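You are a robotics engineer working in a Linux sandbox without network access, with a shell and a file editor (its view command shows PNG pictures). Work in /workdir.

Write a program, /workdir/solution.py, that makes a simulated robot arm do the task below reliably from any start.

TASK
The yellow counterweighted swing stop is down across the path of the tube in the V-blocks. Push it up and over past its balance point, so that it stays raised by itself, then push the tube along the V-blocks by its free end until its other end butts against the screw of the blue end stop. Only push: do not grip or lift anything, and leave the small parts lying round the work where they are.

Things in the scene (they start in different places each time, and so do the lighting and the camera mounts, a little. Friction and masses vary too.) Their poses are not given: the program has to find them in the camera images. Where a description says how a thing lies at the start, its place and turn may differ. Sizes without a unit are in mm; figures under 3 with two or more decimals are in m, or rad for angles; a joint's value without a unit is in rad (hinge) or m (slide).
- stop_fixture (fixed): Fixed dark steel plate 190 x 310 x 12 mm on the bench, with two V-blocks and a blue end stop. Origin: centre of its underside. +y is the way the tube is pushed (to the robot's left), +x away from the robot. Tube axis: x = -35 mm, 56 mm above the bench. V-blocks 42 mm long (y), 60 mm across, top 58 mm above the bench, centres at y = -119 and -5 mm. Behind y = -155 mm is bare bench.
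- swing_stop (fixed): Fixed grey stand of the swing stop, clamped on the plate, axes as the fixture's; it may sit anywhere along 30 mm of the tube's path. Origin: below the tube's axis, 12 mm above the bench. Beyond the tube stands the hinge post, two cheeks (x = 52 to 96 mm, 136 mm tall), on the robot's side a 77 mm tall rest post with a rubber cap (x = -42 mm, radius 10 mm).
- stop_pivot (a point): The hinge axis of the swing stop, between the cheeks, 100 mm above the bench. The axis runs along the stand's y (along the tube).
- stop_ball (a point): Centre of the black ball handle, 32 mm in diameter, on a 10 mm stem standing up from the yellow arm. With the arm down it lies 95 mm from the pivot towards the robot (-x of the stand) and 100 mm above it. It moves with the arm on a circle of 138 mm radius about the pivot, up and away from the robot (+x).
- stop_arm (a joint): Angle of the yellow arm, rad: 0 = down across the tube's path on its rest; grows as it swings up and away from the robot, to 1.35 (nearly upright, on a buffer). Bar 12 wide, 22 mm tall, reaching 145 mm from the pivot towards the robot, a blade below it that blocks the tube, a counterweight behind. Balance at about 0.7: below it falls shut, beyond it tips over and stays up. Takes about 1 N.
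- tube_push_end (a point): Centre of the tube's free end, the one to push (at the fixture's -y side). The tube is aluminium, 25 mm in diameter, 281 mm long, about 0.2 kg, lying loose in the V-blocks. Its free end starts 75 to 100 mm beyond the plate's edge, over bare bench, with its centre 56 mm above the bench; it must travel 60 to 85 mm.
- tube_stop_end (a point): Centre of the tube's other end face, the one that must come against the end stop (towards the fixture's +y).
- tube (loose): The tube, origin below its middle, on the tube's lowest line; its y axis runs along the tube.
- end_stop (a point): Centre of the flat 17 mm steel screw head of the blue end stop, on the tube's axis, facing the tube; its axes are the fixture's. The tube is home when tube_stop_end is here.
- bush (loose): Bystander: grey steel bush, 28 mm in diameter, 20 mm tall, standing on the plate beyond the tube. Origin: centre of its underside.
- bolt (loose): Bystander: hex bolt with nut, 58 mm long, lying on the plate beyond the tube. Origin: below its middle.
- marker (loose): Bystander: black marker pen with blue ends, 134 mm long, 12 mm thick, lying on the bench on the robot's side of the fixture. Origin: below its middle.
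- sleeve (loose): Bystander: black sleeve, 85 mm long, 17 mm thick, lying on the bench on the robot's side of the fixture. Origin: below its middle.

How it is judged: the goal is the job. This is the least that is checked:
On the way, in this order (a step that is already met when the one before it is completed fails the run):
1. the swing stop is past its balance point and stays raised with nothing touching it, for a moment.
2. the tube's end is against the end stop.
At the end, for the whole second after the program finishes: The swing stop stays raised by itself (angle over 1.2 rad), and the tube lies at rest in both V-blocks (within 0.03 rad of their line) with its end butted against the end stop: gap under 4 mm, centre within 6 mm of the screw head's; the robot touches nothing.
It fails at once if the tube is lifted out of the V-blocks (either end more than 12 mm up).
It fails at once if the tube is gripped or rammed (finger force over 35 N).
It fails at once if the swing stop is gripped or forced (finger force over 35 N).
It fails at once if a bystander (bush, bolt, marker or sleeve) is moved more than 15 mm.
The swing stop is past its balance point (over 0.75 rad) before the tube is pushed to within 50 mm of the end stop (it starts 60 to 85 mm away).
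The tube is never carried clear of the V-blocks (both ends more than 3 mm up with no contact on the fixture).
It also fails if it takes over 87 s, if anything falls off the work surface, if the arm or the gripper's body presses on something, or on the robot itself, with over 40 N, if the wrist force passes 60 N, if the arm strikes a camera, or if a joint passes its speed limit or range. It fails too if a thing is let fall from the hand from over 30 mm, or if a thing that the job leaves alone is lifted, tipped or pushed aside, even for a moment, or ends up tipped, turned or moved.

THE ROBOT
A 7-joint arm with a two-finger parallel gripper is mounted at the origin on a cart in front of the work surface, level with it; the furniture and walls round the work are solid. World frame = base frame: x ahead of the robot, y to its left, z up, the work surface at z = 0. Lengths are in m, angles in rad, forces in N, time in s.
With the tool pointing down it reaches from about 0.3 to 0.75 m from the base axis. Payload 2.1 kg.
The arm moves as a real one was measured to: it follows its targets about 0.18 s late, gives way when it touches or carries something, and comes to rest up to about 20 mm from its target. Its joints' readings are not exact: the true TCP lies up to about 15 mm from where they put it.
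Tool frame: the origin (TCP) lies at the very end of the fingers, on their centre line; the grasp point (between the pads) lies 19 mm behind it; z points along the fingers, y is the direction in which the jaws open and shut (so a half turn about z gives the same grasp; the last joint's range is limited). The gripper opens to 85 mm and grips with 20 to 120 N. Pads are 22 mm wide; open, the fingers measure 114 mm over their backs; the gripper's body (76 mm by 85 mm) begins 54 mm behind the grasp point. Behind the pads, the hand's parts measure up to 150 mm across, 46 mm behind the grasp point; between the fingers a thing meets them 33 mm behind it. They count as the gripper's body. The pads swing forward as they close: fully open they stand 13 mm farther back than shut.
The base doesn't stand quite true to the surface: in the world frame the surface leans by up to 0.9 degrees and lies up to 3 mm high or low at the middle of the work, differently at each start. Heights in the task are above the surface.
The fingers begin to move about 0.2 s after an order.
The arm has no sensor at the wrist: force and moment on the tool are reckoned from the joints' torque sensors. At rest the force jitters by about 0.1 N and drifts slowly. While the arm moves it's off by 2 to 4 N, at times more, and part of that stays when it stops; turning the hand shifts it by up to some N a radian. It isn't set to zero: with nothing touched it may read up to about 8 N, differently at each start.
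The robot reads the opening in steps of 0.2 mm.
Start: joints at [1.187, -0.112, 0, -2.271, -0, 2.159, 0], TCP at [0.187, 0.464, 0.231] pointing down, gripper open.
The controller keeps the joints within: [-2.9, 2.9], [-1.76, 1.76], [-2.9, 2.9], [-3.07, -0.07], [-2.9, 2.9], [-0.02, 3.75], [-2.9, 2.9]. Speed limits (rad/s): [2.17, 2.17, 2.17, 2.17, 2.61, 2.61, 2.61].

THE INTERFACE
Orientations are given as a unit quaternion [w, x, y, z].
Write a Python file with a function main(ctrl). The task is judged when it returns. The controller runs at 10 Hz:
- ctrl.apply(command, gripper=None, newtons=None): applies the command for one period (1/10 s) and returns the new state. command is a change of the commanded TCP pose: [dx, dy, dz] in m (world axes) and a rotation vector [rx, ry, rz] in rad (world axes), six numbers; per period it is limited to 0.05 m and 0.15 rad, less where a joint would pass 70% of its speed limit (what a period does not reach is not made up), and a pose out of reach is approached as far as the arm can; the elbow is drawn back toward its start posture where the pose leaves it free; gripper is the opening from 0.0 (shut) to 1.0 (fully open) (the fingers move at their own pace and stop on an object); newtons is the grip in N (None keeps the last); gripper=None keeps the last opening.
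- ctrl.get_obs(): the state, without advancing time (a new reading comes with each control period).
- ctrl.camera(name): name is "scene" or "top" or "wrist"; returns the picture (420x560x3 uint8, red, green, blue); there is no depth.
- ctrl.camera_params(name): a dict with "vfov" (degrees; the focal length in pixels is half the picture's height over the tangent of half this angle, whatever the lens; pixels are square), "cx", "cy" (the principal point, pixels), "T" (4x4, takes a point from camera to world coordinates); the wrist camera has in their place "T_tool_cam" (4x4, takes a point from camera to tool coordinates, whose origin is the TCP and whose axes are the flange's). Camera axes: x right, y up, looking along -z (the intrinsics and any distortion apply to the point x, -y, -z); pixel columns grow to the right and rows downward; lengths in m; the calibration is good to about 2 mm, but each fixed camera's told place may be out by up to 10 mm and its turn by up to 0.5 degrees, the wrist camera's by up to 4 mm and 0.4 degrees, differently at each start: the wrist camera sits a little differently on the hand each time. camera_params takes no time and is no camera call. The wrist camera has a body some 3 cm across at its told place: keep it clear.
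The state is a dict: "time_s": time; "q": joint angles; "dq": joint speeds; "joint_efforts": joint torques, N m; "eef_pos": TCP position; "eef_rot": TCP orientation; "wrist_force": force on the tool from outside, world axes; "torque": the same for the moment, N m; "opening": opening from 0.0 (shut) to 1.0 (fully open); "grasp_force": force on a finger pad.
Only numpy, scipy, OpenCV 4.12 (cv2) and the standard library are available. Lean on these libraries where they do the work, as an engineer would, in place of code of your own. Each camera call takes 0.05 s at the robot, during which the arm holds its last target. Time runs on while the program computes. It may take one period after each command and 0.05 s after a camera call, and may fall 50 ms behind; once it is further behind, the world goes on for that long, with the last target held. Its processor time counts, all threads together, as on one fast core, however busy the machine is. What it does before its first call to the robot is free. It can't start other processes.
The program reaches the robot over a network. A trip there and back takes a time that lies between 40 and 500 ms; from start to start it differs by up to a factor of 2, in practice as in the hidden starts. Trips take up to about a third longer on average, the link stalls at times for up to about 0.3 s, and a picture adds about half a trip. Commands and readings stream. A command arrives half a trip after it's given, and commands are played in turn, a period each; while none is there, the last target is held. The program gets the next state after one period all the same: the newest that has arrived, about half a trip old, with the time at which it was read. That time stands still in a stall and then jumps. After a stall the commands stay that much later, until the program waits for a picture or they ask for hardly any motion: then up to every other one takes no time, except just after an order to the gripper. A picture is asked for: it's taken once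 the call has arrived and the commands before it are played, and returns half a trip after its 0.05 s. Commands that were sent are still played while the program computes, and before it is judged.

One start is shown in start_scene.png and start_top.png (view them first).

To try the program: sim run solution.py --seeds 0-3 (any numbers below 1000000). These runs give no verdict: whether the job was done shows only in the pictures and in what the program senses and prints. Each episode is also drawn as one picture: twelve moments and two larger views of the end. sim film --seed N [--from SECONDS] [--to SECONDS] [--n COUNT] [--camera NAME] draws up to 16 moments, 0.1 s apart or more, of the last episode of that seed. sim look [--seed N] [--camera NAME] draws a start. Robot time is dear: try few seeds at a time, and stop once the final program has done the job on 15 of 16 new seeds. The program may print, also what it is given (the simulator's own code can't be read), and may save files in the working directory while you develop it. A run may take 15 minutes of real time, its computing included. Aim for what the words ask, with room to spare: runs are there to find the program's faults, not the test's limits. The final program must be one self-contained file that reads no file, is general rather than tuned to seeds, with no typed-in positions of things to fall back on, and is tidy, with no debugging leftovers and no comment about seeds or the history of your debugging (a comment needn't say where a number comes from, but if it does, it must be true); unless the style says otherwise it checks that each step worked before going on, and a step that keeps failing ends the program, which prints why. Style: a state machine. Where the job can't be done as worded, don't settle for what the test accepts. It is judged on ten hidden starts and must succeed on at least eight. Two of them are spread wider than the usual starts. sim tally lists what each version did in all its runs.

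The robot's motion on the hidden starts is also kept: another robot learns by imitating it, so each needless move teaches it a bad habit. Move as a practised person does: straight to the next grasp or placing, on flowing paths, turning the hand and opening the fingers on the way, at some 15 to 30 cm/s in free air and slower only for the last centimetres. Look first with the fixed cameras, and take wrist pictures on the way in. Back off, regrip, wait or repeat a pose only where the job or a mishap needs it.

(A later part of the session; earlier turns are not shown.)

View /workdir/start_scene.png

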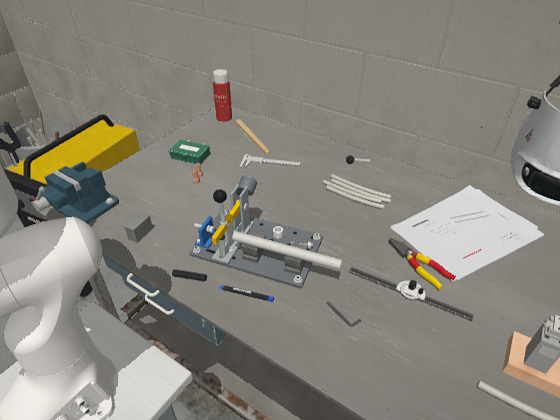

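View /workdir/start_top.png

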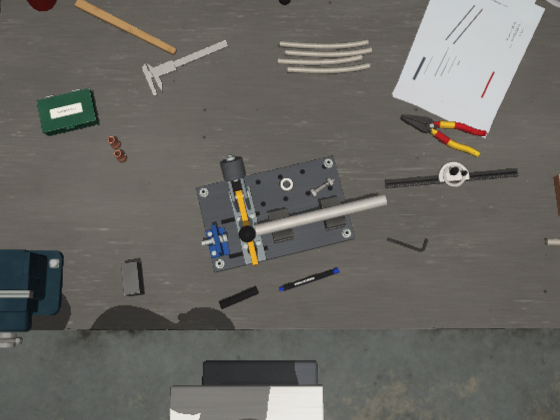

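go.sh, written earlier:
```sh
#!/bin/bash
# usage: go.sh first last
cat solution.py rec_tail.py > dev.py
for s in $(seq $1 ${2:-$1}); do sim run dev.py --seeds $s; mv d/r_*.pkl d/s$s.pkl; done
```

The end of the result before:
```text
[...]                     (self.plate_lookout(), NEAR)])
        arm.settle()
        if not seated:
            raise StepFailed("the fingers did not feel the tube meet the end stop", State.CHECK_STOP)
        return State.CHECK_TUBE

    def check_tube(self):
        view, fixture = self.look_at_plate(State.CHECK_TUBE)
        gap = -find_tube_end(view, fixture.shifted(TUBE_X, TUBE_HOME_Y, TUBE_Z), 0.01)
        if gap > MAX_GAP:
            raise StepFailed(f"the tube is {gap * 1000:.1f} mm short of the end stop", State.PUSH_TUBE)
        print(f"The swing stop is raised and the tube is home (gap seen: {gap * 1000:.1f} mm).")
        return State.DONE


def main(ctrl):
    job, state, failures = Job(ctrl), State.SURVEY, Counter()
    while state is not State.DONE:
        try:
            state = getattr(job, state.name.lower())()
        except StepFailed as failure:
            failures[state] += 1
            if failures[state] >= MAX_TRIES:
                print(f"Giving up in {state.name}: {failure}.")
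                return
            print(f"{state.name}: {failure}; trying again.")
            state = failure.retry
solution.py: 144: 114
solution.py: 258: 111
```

```bash
cd /workdir; python3 - <<'E'
s=open('solution.py').read()
def rep(a,b):
    global s
    assert s.count(a)==1,(s.count(a),a); s=s.replace(a,b)
rep("""    return ys[np.argmax(ndimage.uniform_filter1d(strength, 3))]""","""    likelihood = 1 - 0.4 * np.abs(ys) / reach       # favours the rim over a shadow's edge farther off
    return ys[np.argmax(ndimage.uniform_filter1d(strength, 3) * likelihood)]""")
rep("reach, cell = 0.032, 0.001","reach, cell = 0.04, 0.001")
rep("""    slope = ndimage.gaussian_filter(light, 1, order=(1, 0)) + 1j * ndimage.gaussian_filter(light, 1, order=(0, 1))
""","""    first, second = np.gradient(ndimage.gaussian_filter(light, 1))
    slope = first + 1j * second
""")
rep("""    first, second = view.eye + rays * np.linalg.norm(screws[1] - screws[0]) / np.linalg.norm(rays[1] - rays[0])
""","""    scale = np.linalg.norm(screws[1] - screws[0]) / np.linalg.norm(rays[1] - rays[0])
    first, second = view.eye + scale * rays
""")
rep("""BALL, BALL_RADIUS = (-0.095, 0.100), 0.016
BAR_END = [(x, 0) for x in np.linspace(-0.14, -0.115, 9)]
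""","""BALL_RADIUS = 0.016
BALL = (-0.095, 0.100)                  # places on the swing arm: x, z from the pivot, arm down
BAR_END = [(x, 0) for x in np.linspace(-0.14, -0.115, 9)]
""")
rep("of a place (x, z from the pivot, arm down) on the arm at this angle","of a place on the swing arm when it stands at this angle")
rep("# The arm: links as (a, d, alpha), the stiffness of its controller and its joints' friction.","# A model of the robot: links as (a, d, alpha), its controller's stiffness, its joints' friction (N m).")
rep("""    far_side = 1 if frame.local(view.eye)[1] > 0 else -1
    rims = frame.at(TUBE_RADIUS * np.sin(turn), ys, far_side * TUBE_RADIUS * np.cos(turn))
""","""    half = 1 if frame.local(view.eye)[1] > 0 else -1    # the upper or the lower half forms the outline
    rims = frame.at(TUBE_RADIUS * np.sin(turn), ys, half * TUBE_RADIUS * np.cos(turn))
""")
rep("(gap seen: {gap * 1000:.1f} mm)","(gap seen: {gap * 1000:z.1f} mm)")
rep("{gap * 1000:z.1f}","{max(0.0, gap) * 1000:.1f}")
open('solution.py','w').write(s)
E
python3 t_top.py; python3 stress.py 0 58 59 11 20 60 79
python3 - <<'E'
# does the rim finder still report a real gap? pretend home is 5 and 8 mm farther on
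exec(open('/workdir/stress.py').read().split('for s in')[0])
for s in (0,58,59,11,20,60,79):
    p=pickle.load(open(f'/workdir/d/s{s}.pkl','rb'))[1][-3];v=V(p);G=locate_plate(v,Frame(*p['fix']))
    print(s,[round(-1e3*find_tube_end(v,G.shifted(TUBE_X,TUBE_HOME_Y+d,TUBE_Z),.01),1) for d in (.005,.008)],end='; ')
E
echo; sim run solution.py --seeds 1000-1003
```

```text
[ 0.06  -0.259  0.337  1.   ] [ 0.091 -0.231  0.699  1.   ] [0.41  1.269 2.   ]
0 ball 0.93/0.33 t0.017 fail 0 err 0.1 | plate 0.96 0.89 fail 0 err 0.9 | plate 0.95 0.85 fail 0 err 0.6 gap 1.0 | down/up 11 01 01
58 ball 0.87/0.33 t0.012 fail 0 err 0.1 | plate 0.87 0.69 fail 0 err 1.3 | plate 0.86 0.75 fail 0 err 1.1 gap 0.5 | down/up 11 01 01
59 ball 0.95/0.32 t0.014 fail 0 err 0.1 | plate 1.04 0.80 fail 0 err 0.8 | plate 1.04 0.77 fail 0 err 0.9 gap -0.5 | down/up 11 01 01
11 ball 0.74/0.39 t0.013 fail 0 err 0.1 | plate 1.10 1.01 fail 0 err 0.5 | plate 1.08 1.02 fail 0 err 0.9 gap -0.0 | down/up 11 01 01
20 ball 0.86/0.33 t0.015 fail 0 err 0.1 | plate 0.98 0.93 fail 0 err 0.7 | plate 0.96 0.95 fail 0 err 0.8 gap -0.5 | down/up 11 01 01
60 ball 0.92/0.37 t0.012 fail 0 err 0.1 | plate 0.98 0.84 fail 0 err 0.7 | plate 0.95 0.88 fail 0 err 0.9 gap -0.0 | down/up 11 01 01
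79 ball 0.93/0.34 t0.010 fail 0 err 0.1 | plate 1.06 0.91 fail 0 err 0.7 | plate 0.88 0.86 fail 0 err 1.2 gap -0.0 | down/up 11 01 01
0 [np.float64(6.0), np.float64(8.5)]; 58 [np.float64(5.5), np.float64(-0.0)]; 59 [np.float64(4.5), np.float64(7.5)]; 11 [np.float64(5.0), np.float64(8.0)]; 20 [np.float64(4.5), np.float64(7.5)]; 60 [np.float64(5.0), np.float64(8.0)]; 79 [np.float64(5.0), np.float64(8.0)]; 
seed 1000: ran (16.15 s, 0.13 s of it while the program computed)
  peaks (forces smoothed over 0.04 s; joint_speed as a share of its limit): {'wrist_N': 9.79, 'joint_speed': 0.32}
  printed:
    The swing stop is raised and the tube is home (gap seen: 0.0 mm).
seed 1001: ran (16.18 s, 0.16 s of it while the program computed)
  peaks (forces smoothed over 0.04 s; joint_speed as a share of its limit): {'wrist_N': 9.39, 'joint_speed': 0.31}
  printed:
    The swing stop is raised and the tube is home (gap seen: 0.5 mm).
seed 1002: ran (17.02 s, 0.15 s of it while the program computed)
  peaks (forces smoothed over 0.04 s; joint_speed as a share of its limit): {'wrist_N': 9.97, 'joint_speed': 0.32}
  printed:
    The swing stop is raised and the tube is home (gap seen: 0.0 mm).
seed 1003: ran (15.17 s, 0.21 s of it while the program computed)
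  peaks (forces smoothed over 0.04 s; joint_speed as a share of its limit): {'wrist_N': 9.25, 'joint_speed': 0.3}
  printed:
    The swing stop is raised and the tube is home (gap seen: 0.5 mm).
seed 1000 drawn, picture: /workdir/pics/film_20_1000.png
seed 1001 drawn, picture: /workdir/pics/film_20_1001.png
seed 1002 drawn, picture: /workdir/pics/film_20_1002.png
seed 1003 drawn, picture: /workdir/pics/film_20_1003.png
4 run
```

```bash
cd /workdir; for r in 1004-1009 1010-1015; do sim run solution.py --seeds $r | grep -v -e drawn -e printed | sed 's/(forces smoothed.*limit)//'; done
python3 - <<'E'
import cv2,glob,numpy as np,subprocess
for part,seeds in enumerate((range(1000,1008),range(1008,1016))):
    T=[]
    for s in seeds:
        f=cv2.imread(glob.glob(f'/workdir/pics/film_*_{s}.png')[0]);f=(255*(f/255.)**.8).astype('uint8')
        st=cv2.imread(subprocess.run(['sim','look','--seed',str(s),'--camera','top'],capture_output=True,text=True).stdout.split()[1])
        top=cv2.resize(f[675:,600:],(560,420),interpolation=cv2.INTER_AREA)
        c=lambda im:cv2.resize(im[60:340,120:420],(354,330),interpolation=cv2.INTER_CUBIC)
        t=np.hstack([c(st),c(top),cv2.resize(f[675:1005,130:560],(300,330))]);cv2.putText(t,str(s),(5,20),0,.7,(0,255,255),2);T.append(t)
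    cv2.imwrite(f'/workdir/e{part}.png',np.vstack([np.hstack(T[i:i+2]) for i in range(0,8,2)]))
E
```

View /workdir/e0.png

View /workdir/e1.png

```text
seed 1004: ran (15.08 s, 0.15 s of it while the program computed)
  peaks : {'wrist_N': 8.86, 'joint_speed': 0.32}
    The swing stop is raised and the tube is home (gap seen: 0.0 mm).
seed 1005: ran (15.27 s, 0.12 s of it while the program computed)
  peaks : {'wrist_N': 10.55, 'joint_speed': 0.31}
    The swing stop is raised and the tube is home (gap seen: 0.5 mm).
seed 1006: ran (16.81 s, 0.16 s of it while the program computed)
  peaks : {'wrist_N': 10.3, 'joint_speed': 0.33}
    The swing stop is raised and the tube is home (gap seen: 1.0 mm).
seed 1007: ran (16.67 s, 0.17 s of it while the program computed)
  peaks : {'wrist_N': 10.58, 'joint_speed': 0.31}
    The swing stop is raised and the tube is home (gap seen: 0.0 mm).
seed 1008: ran (16.48 s, 0.15 s of it while the program computed)
  peaks : {'wrist_N': 10.27, 'joint_speed': 0.31}
    The swing stop is raised and the tube is home (gap seen: 0.0 mm).
seed 1009: ran (15.49 s, 0.15 s of it while the program computed)
  peaks : {'wrist_N': 8.26, 'joint_speed': 0.32}
    The swing stop is raised and the tube is home (gap seen: 0.0 mm).
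6 run
seed 1010: ran (15.01 s, 0.15 s of it while the program computed)
  peaks : {'wrist_N': 8.46, 'joint_speed': 0.3}
    The swing stop is raised and the tube is home (gap seen: 0.0 mm).
seed 1011: ran (16.85 s, 0.17 s of it while the program computed)
  peaks : {'wrist_N': 12.47, 'joint_speed': 0.33}
    The swing stop is raised and the tube is home (gap seen: 0.5 mm).
seed 1012: ran (16.64 s, 0.14 s of it while the program computed)
  peaks : {'wrist_N': 9.68, 'joint_speed': 0.31}
    The swing stop is raised and the tube is home (gap seen: 0.0 mm).
seed 1013: ran (15.45 s, 0.17 s of it while the program computed)
  peaks : {'wrist_N': 10.19, 'joint_speed': 0.31}
    The swing stop is raised and the tube is home (gap seen: 0.5 mm).
seed 1014: ran (15.23 s, 0.15 s of it while the program computed)
  peaks : {'wrist_N': 9.11, 'joint_speed': 0.31}
    The swing stop is raised and the tube is home (gap seen: 0.0 mm).
seed 1015: ran (16.06 s, 0.16 s of it while the program computed)
  peaks : {'wrist_N': 11.87, 'joint_speed': 0.34}
    The swing stop is raised and the tube is home (gap seen: 0.5 mm).
6 run
```

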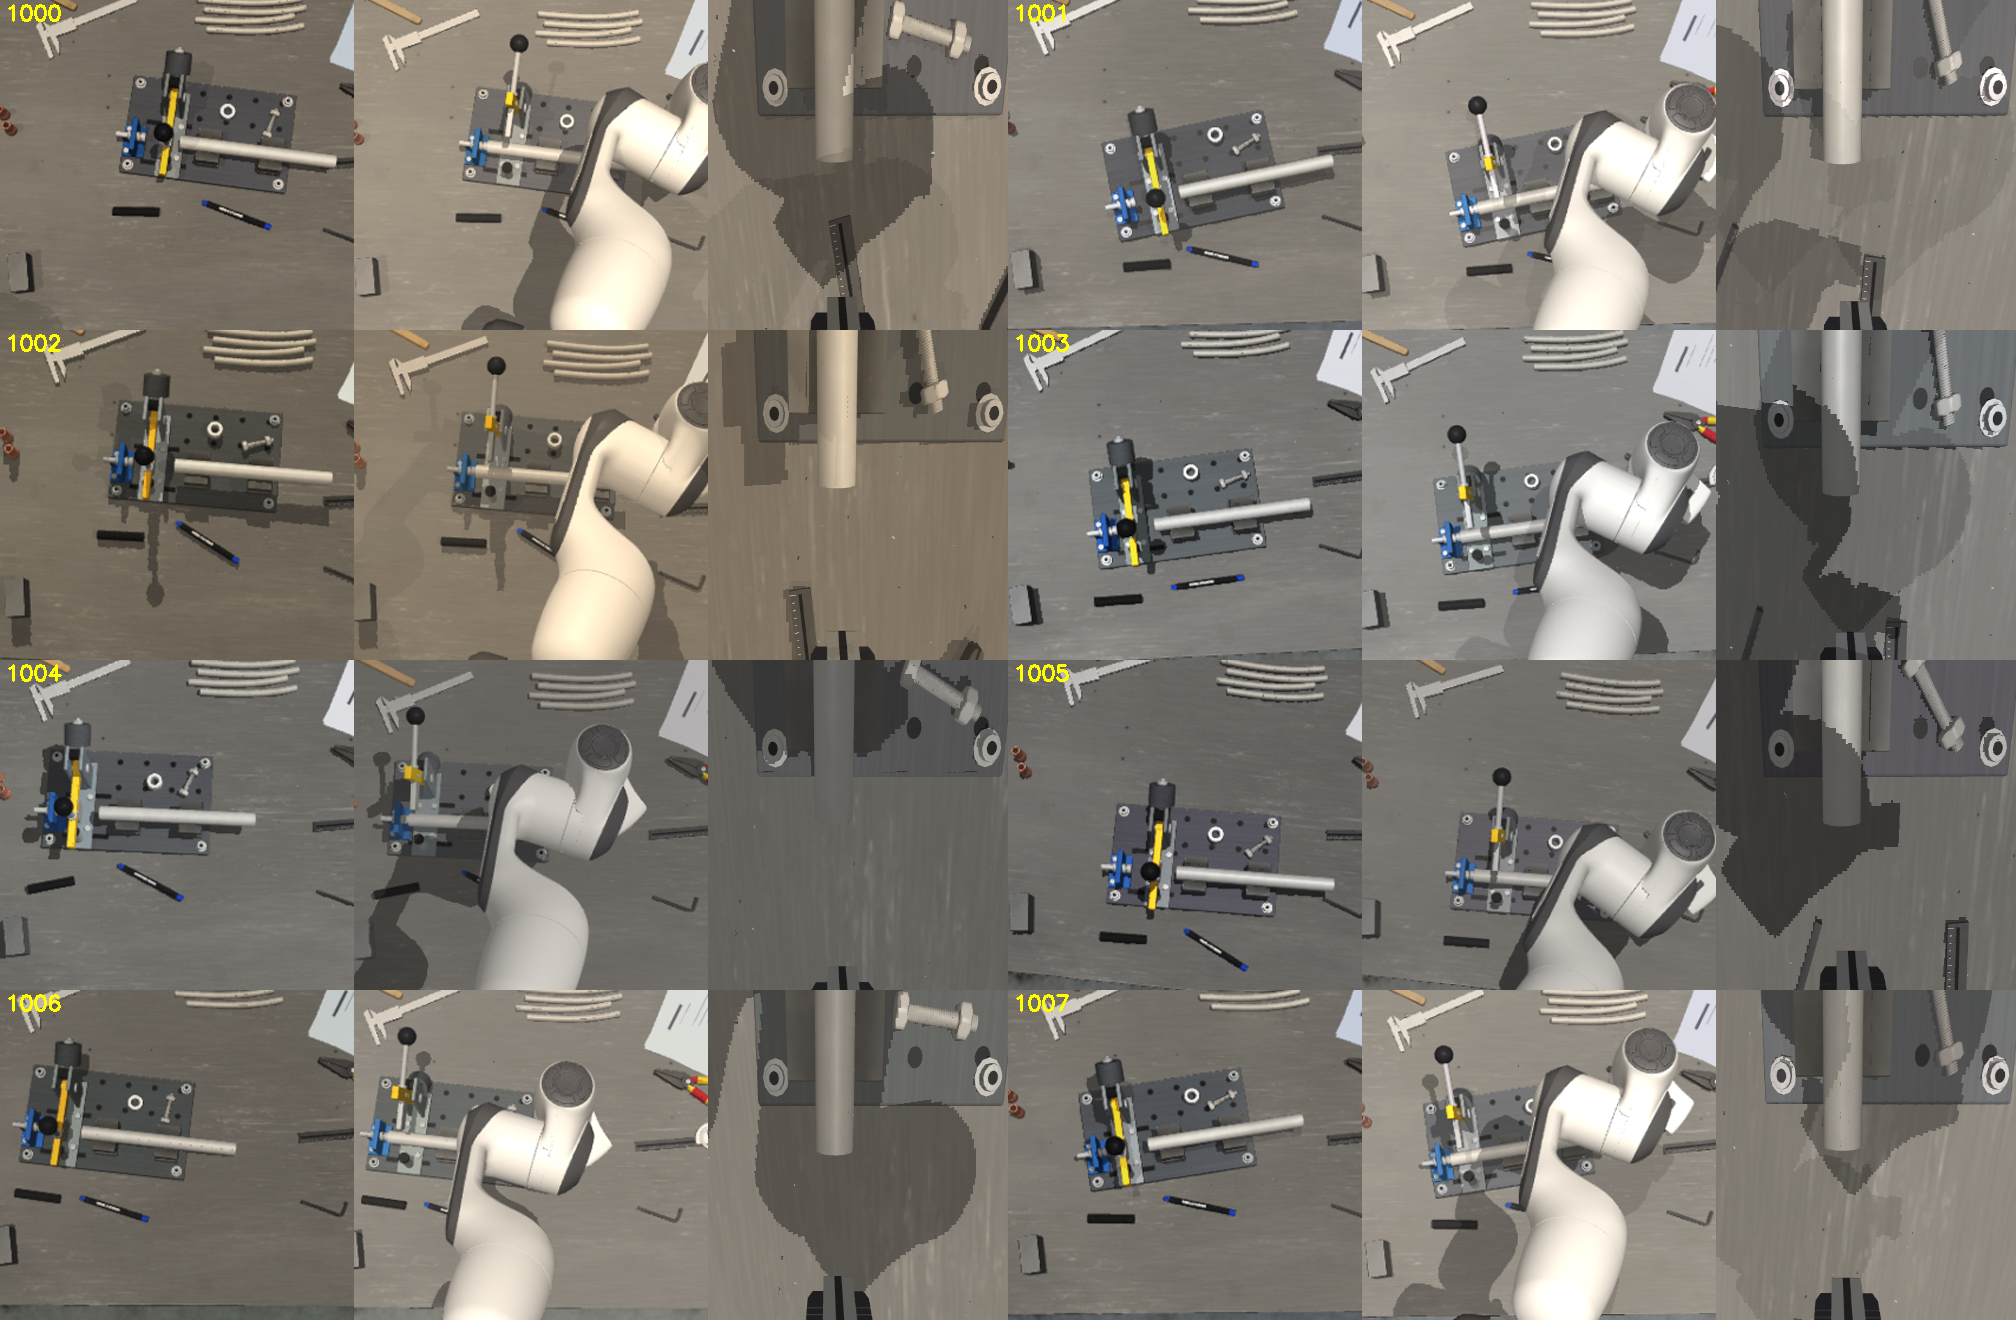

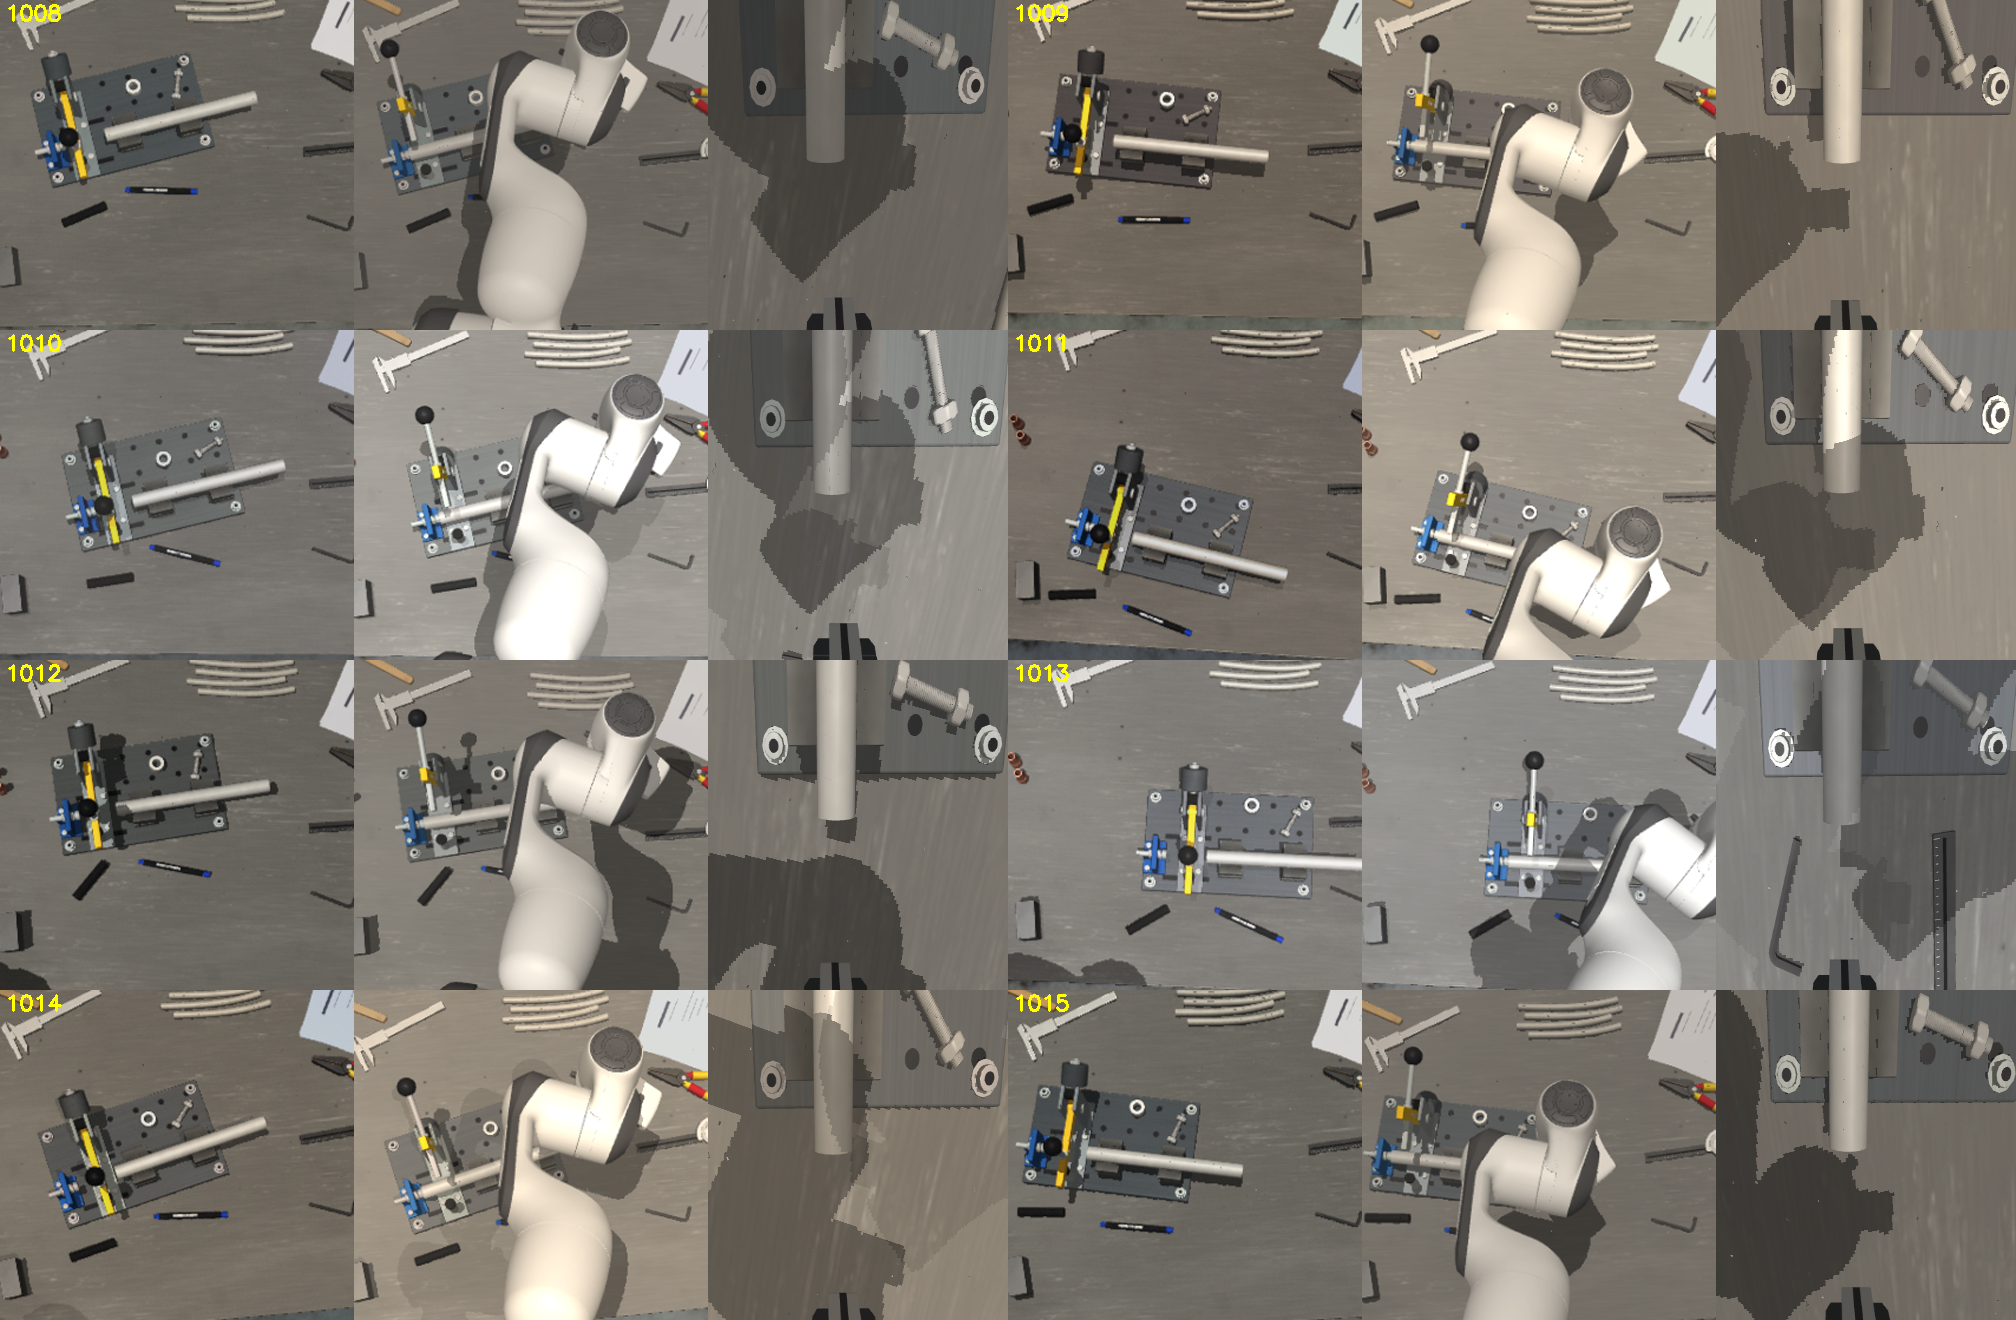

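```bash
cd /workdir; p=$(sim film --seed 1008 --from 10 --to 14.5 --n 16 --camera wrist | awk '{print $2}'); python3 -c "
import cv2;a=cv2.imread('$p');cv2.imwrite('m.png',(255*(a/255.)**.6).astype('uint8'))"; sim tally; grep -n -i -E 'seed|DEV|open\(|pickle' solution.py; mkdir -p dev && mv *.py go.sh o.txt m0.png e?.png d looks dev/ && mv dev/solution.py . ; ls
```

View /workdir/m.png

```text
version 1, probe0.py: 2 runs, on seeds 0-1; peak wrist force 0 N, highest fall 0 mm, largest shift of a thing to be left alone 0 mm
version 2, probe1.py: 1 runs, on seeds 0; peak wrist force 1 N, highest fall 0 mm, largest shift of a thing to be left alone 0 mm
version 3, dev.py: 1 runs, on seeds 0; peak wrist force 9 N, highest fall 0 mm, largest shift of a thing to be left alone 0 mm
version 4, dev.py: 3 runs, on seeds 0,58-59; peak wrist force 10 N, highest fall 0 mm, largest shift of a thing to be left alone 0 mm
version 5, dev.py: 4 runs, on seeds 11,20,60,79; peak wrist force 0 N, highest fall 0 mm, largest shift of a thing to be left alone 0 mm
version 6, dev.py: 4 runs, on seeds 11,20,60,79; peak wrist force 12 N, highest fall 0 mm, largest shift of a thing to be left alone 0 mm
version 7, dev.py: 1 runs, on seeds 27; peak wrist force 8 N, highest fall 0 mm, largest shift of a thing to be left alone 0 mm
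version 8, solution.py as it stands: 16 runs, on seeds 1000-1015; peak wrist force 12 N, highest fall 0 mm, largest shift of a thing to be left alone 0 mm
dev
m.png
pics
solution.py
start_scene.png
start_top.png
```

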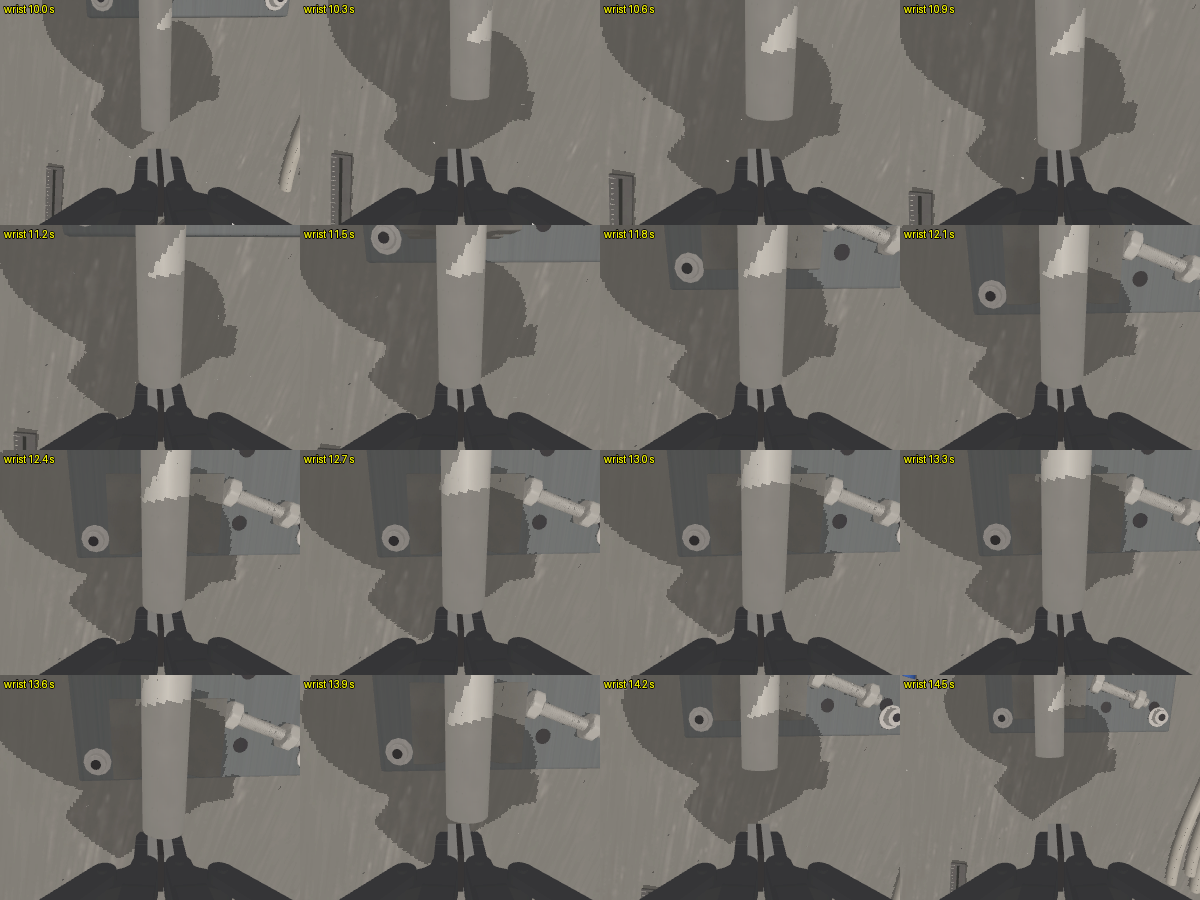

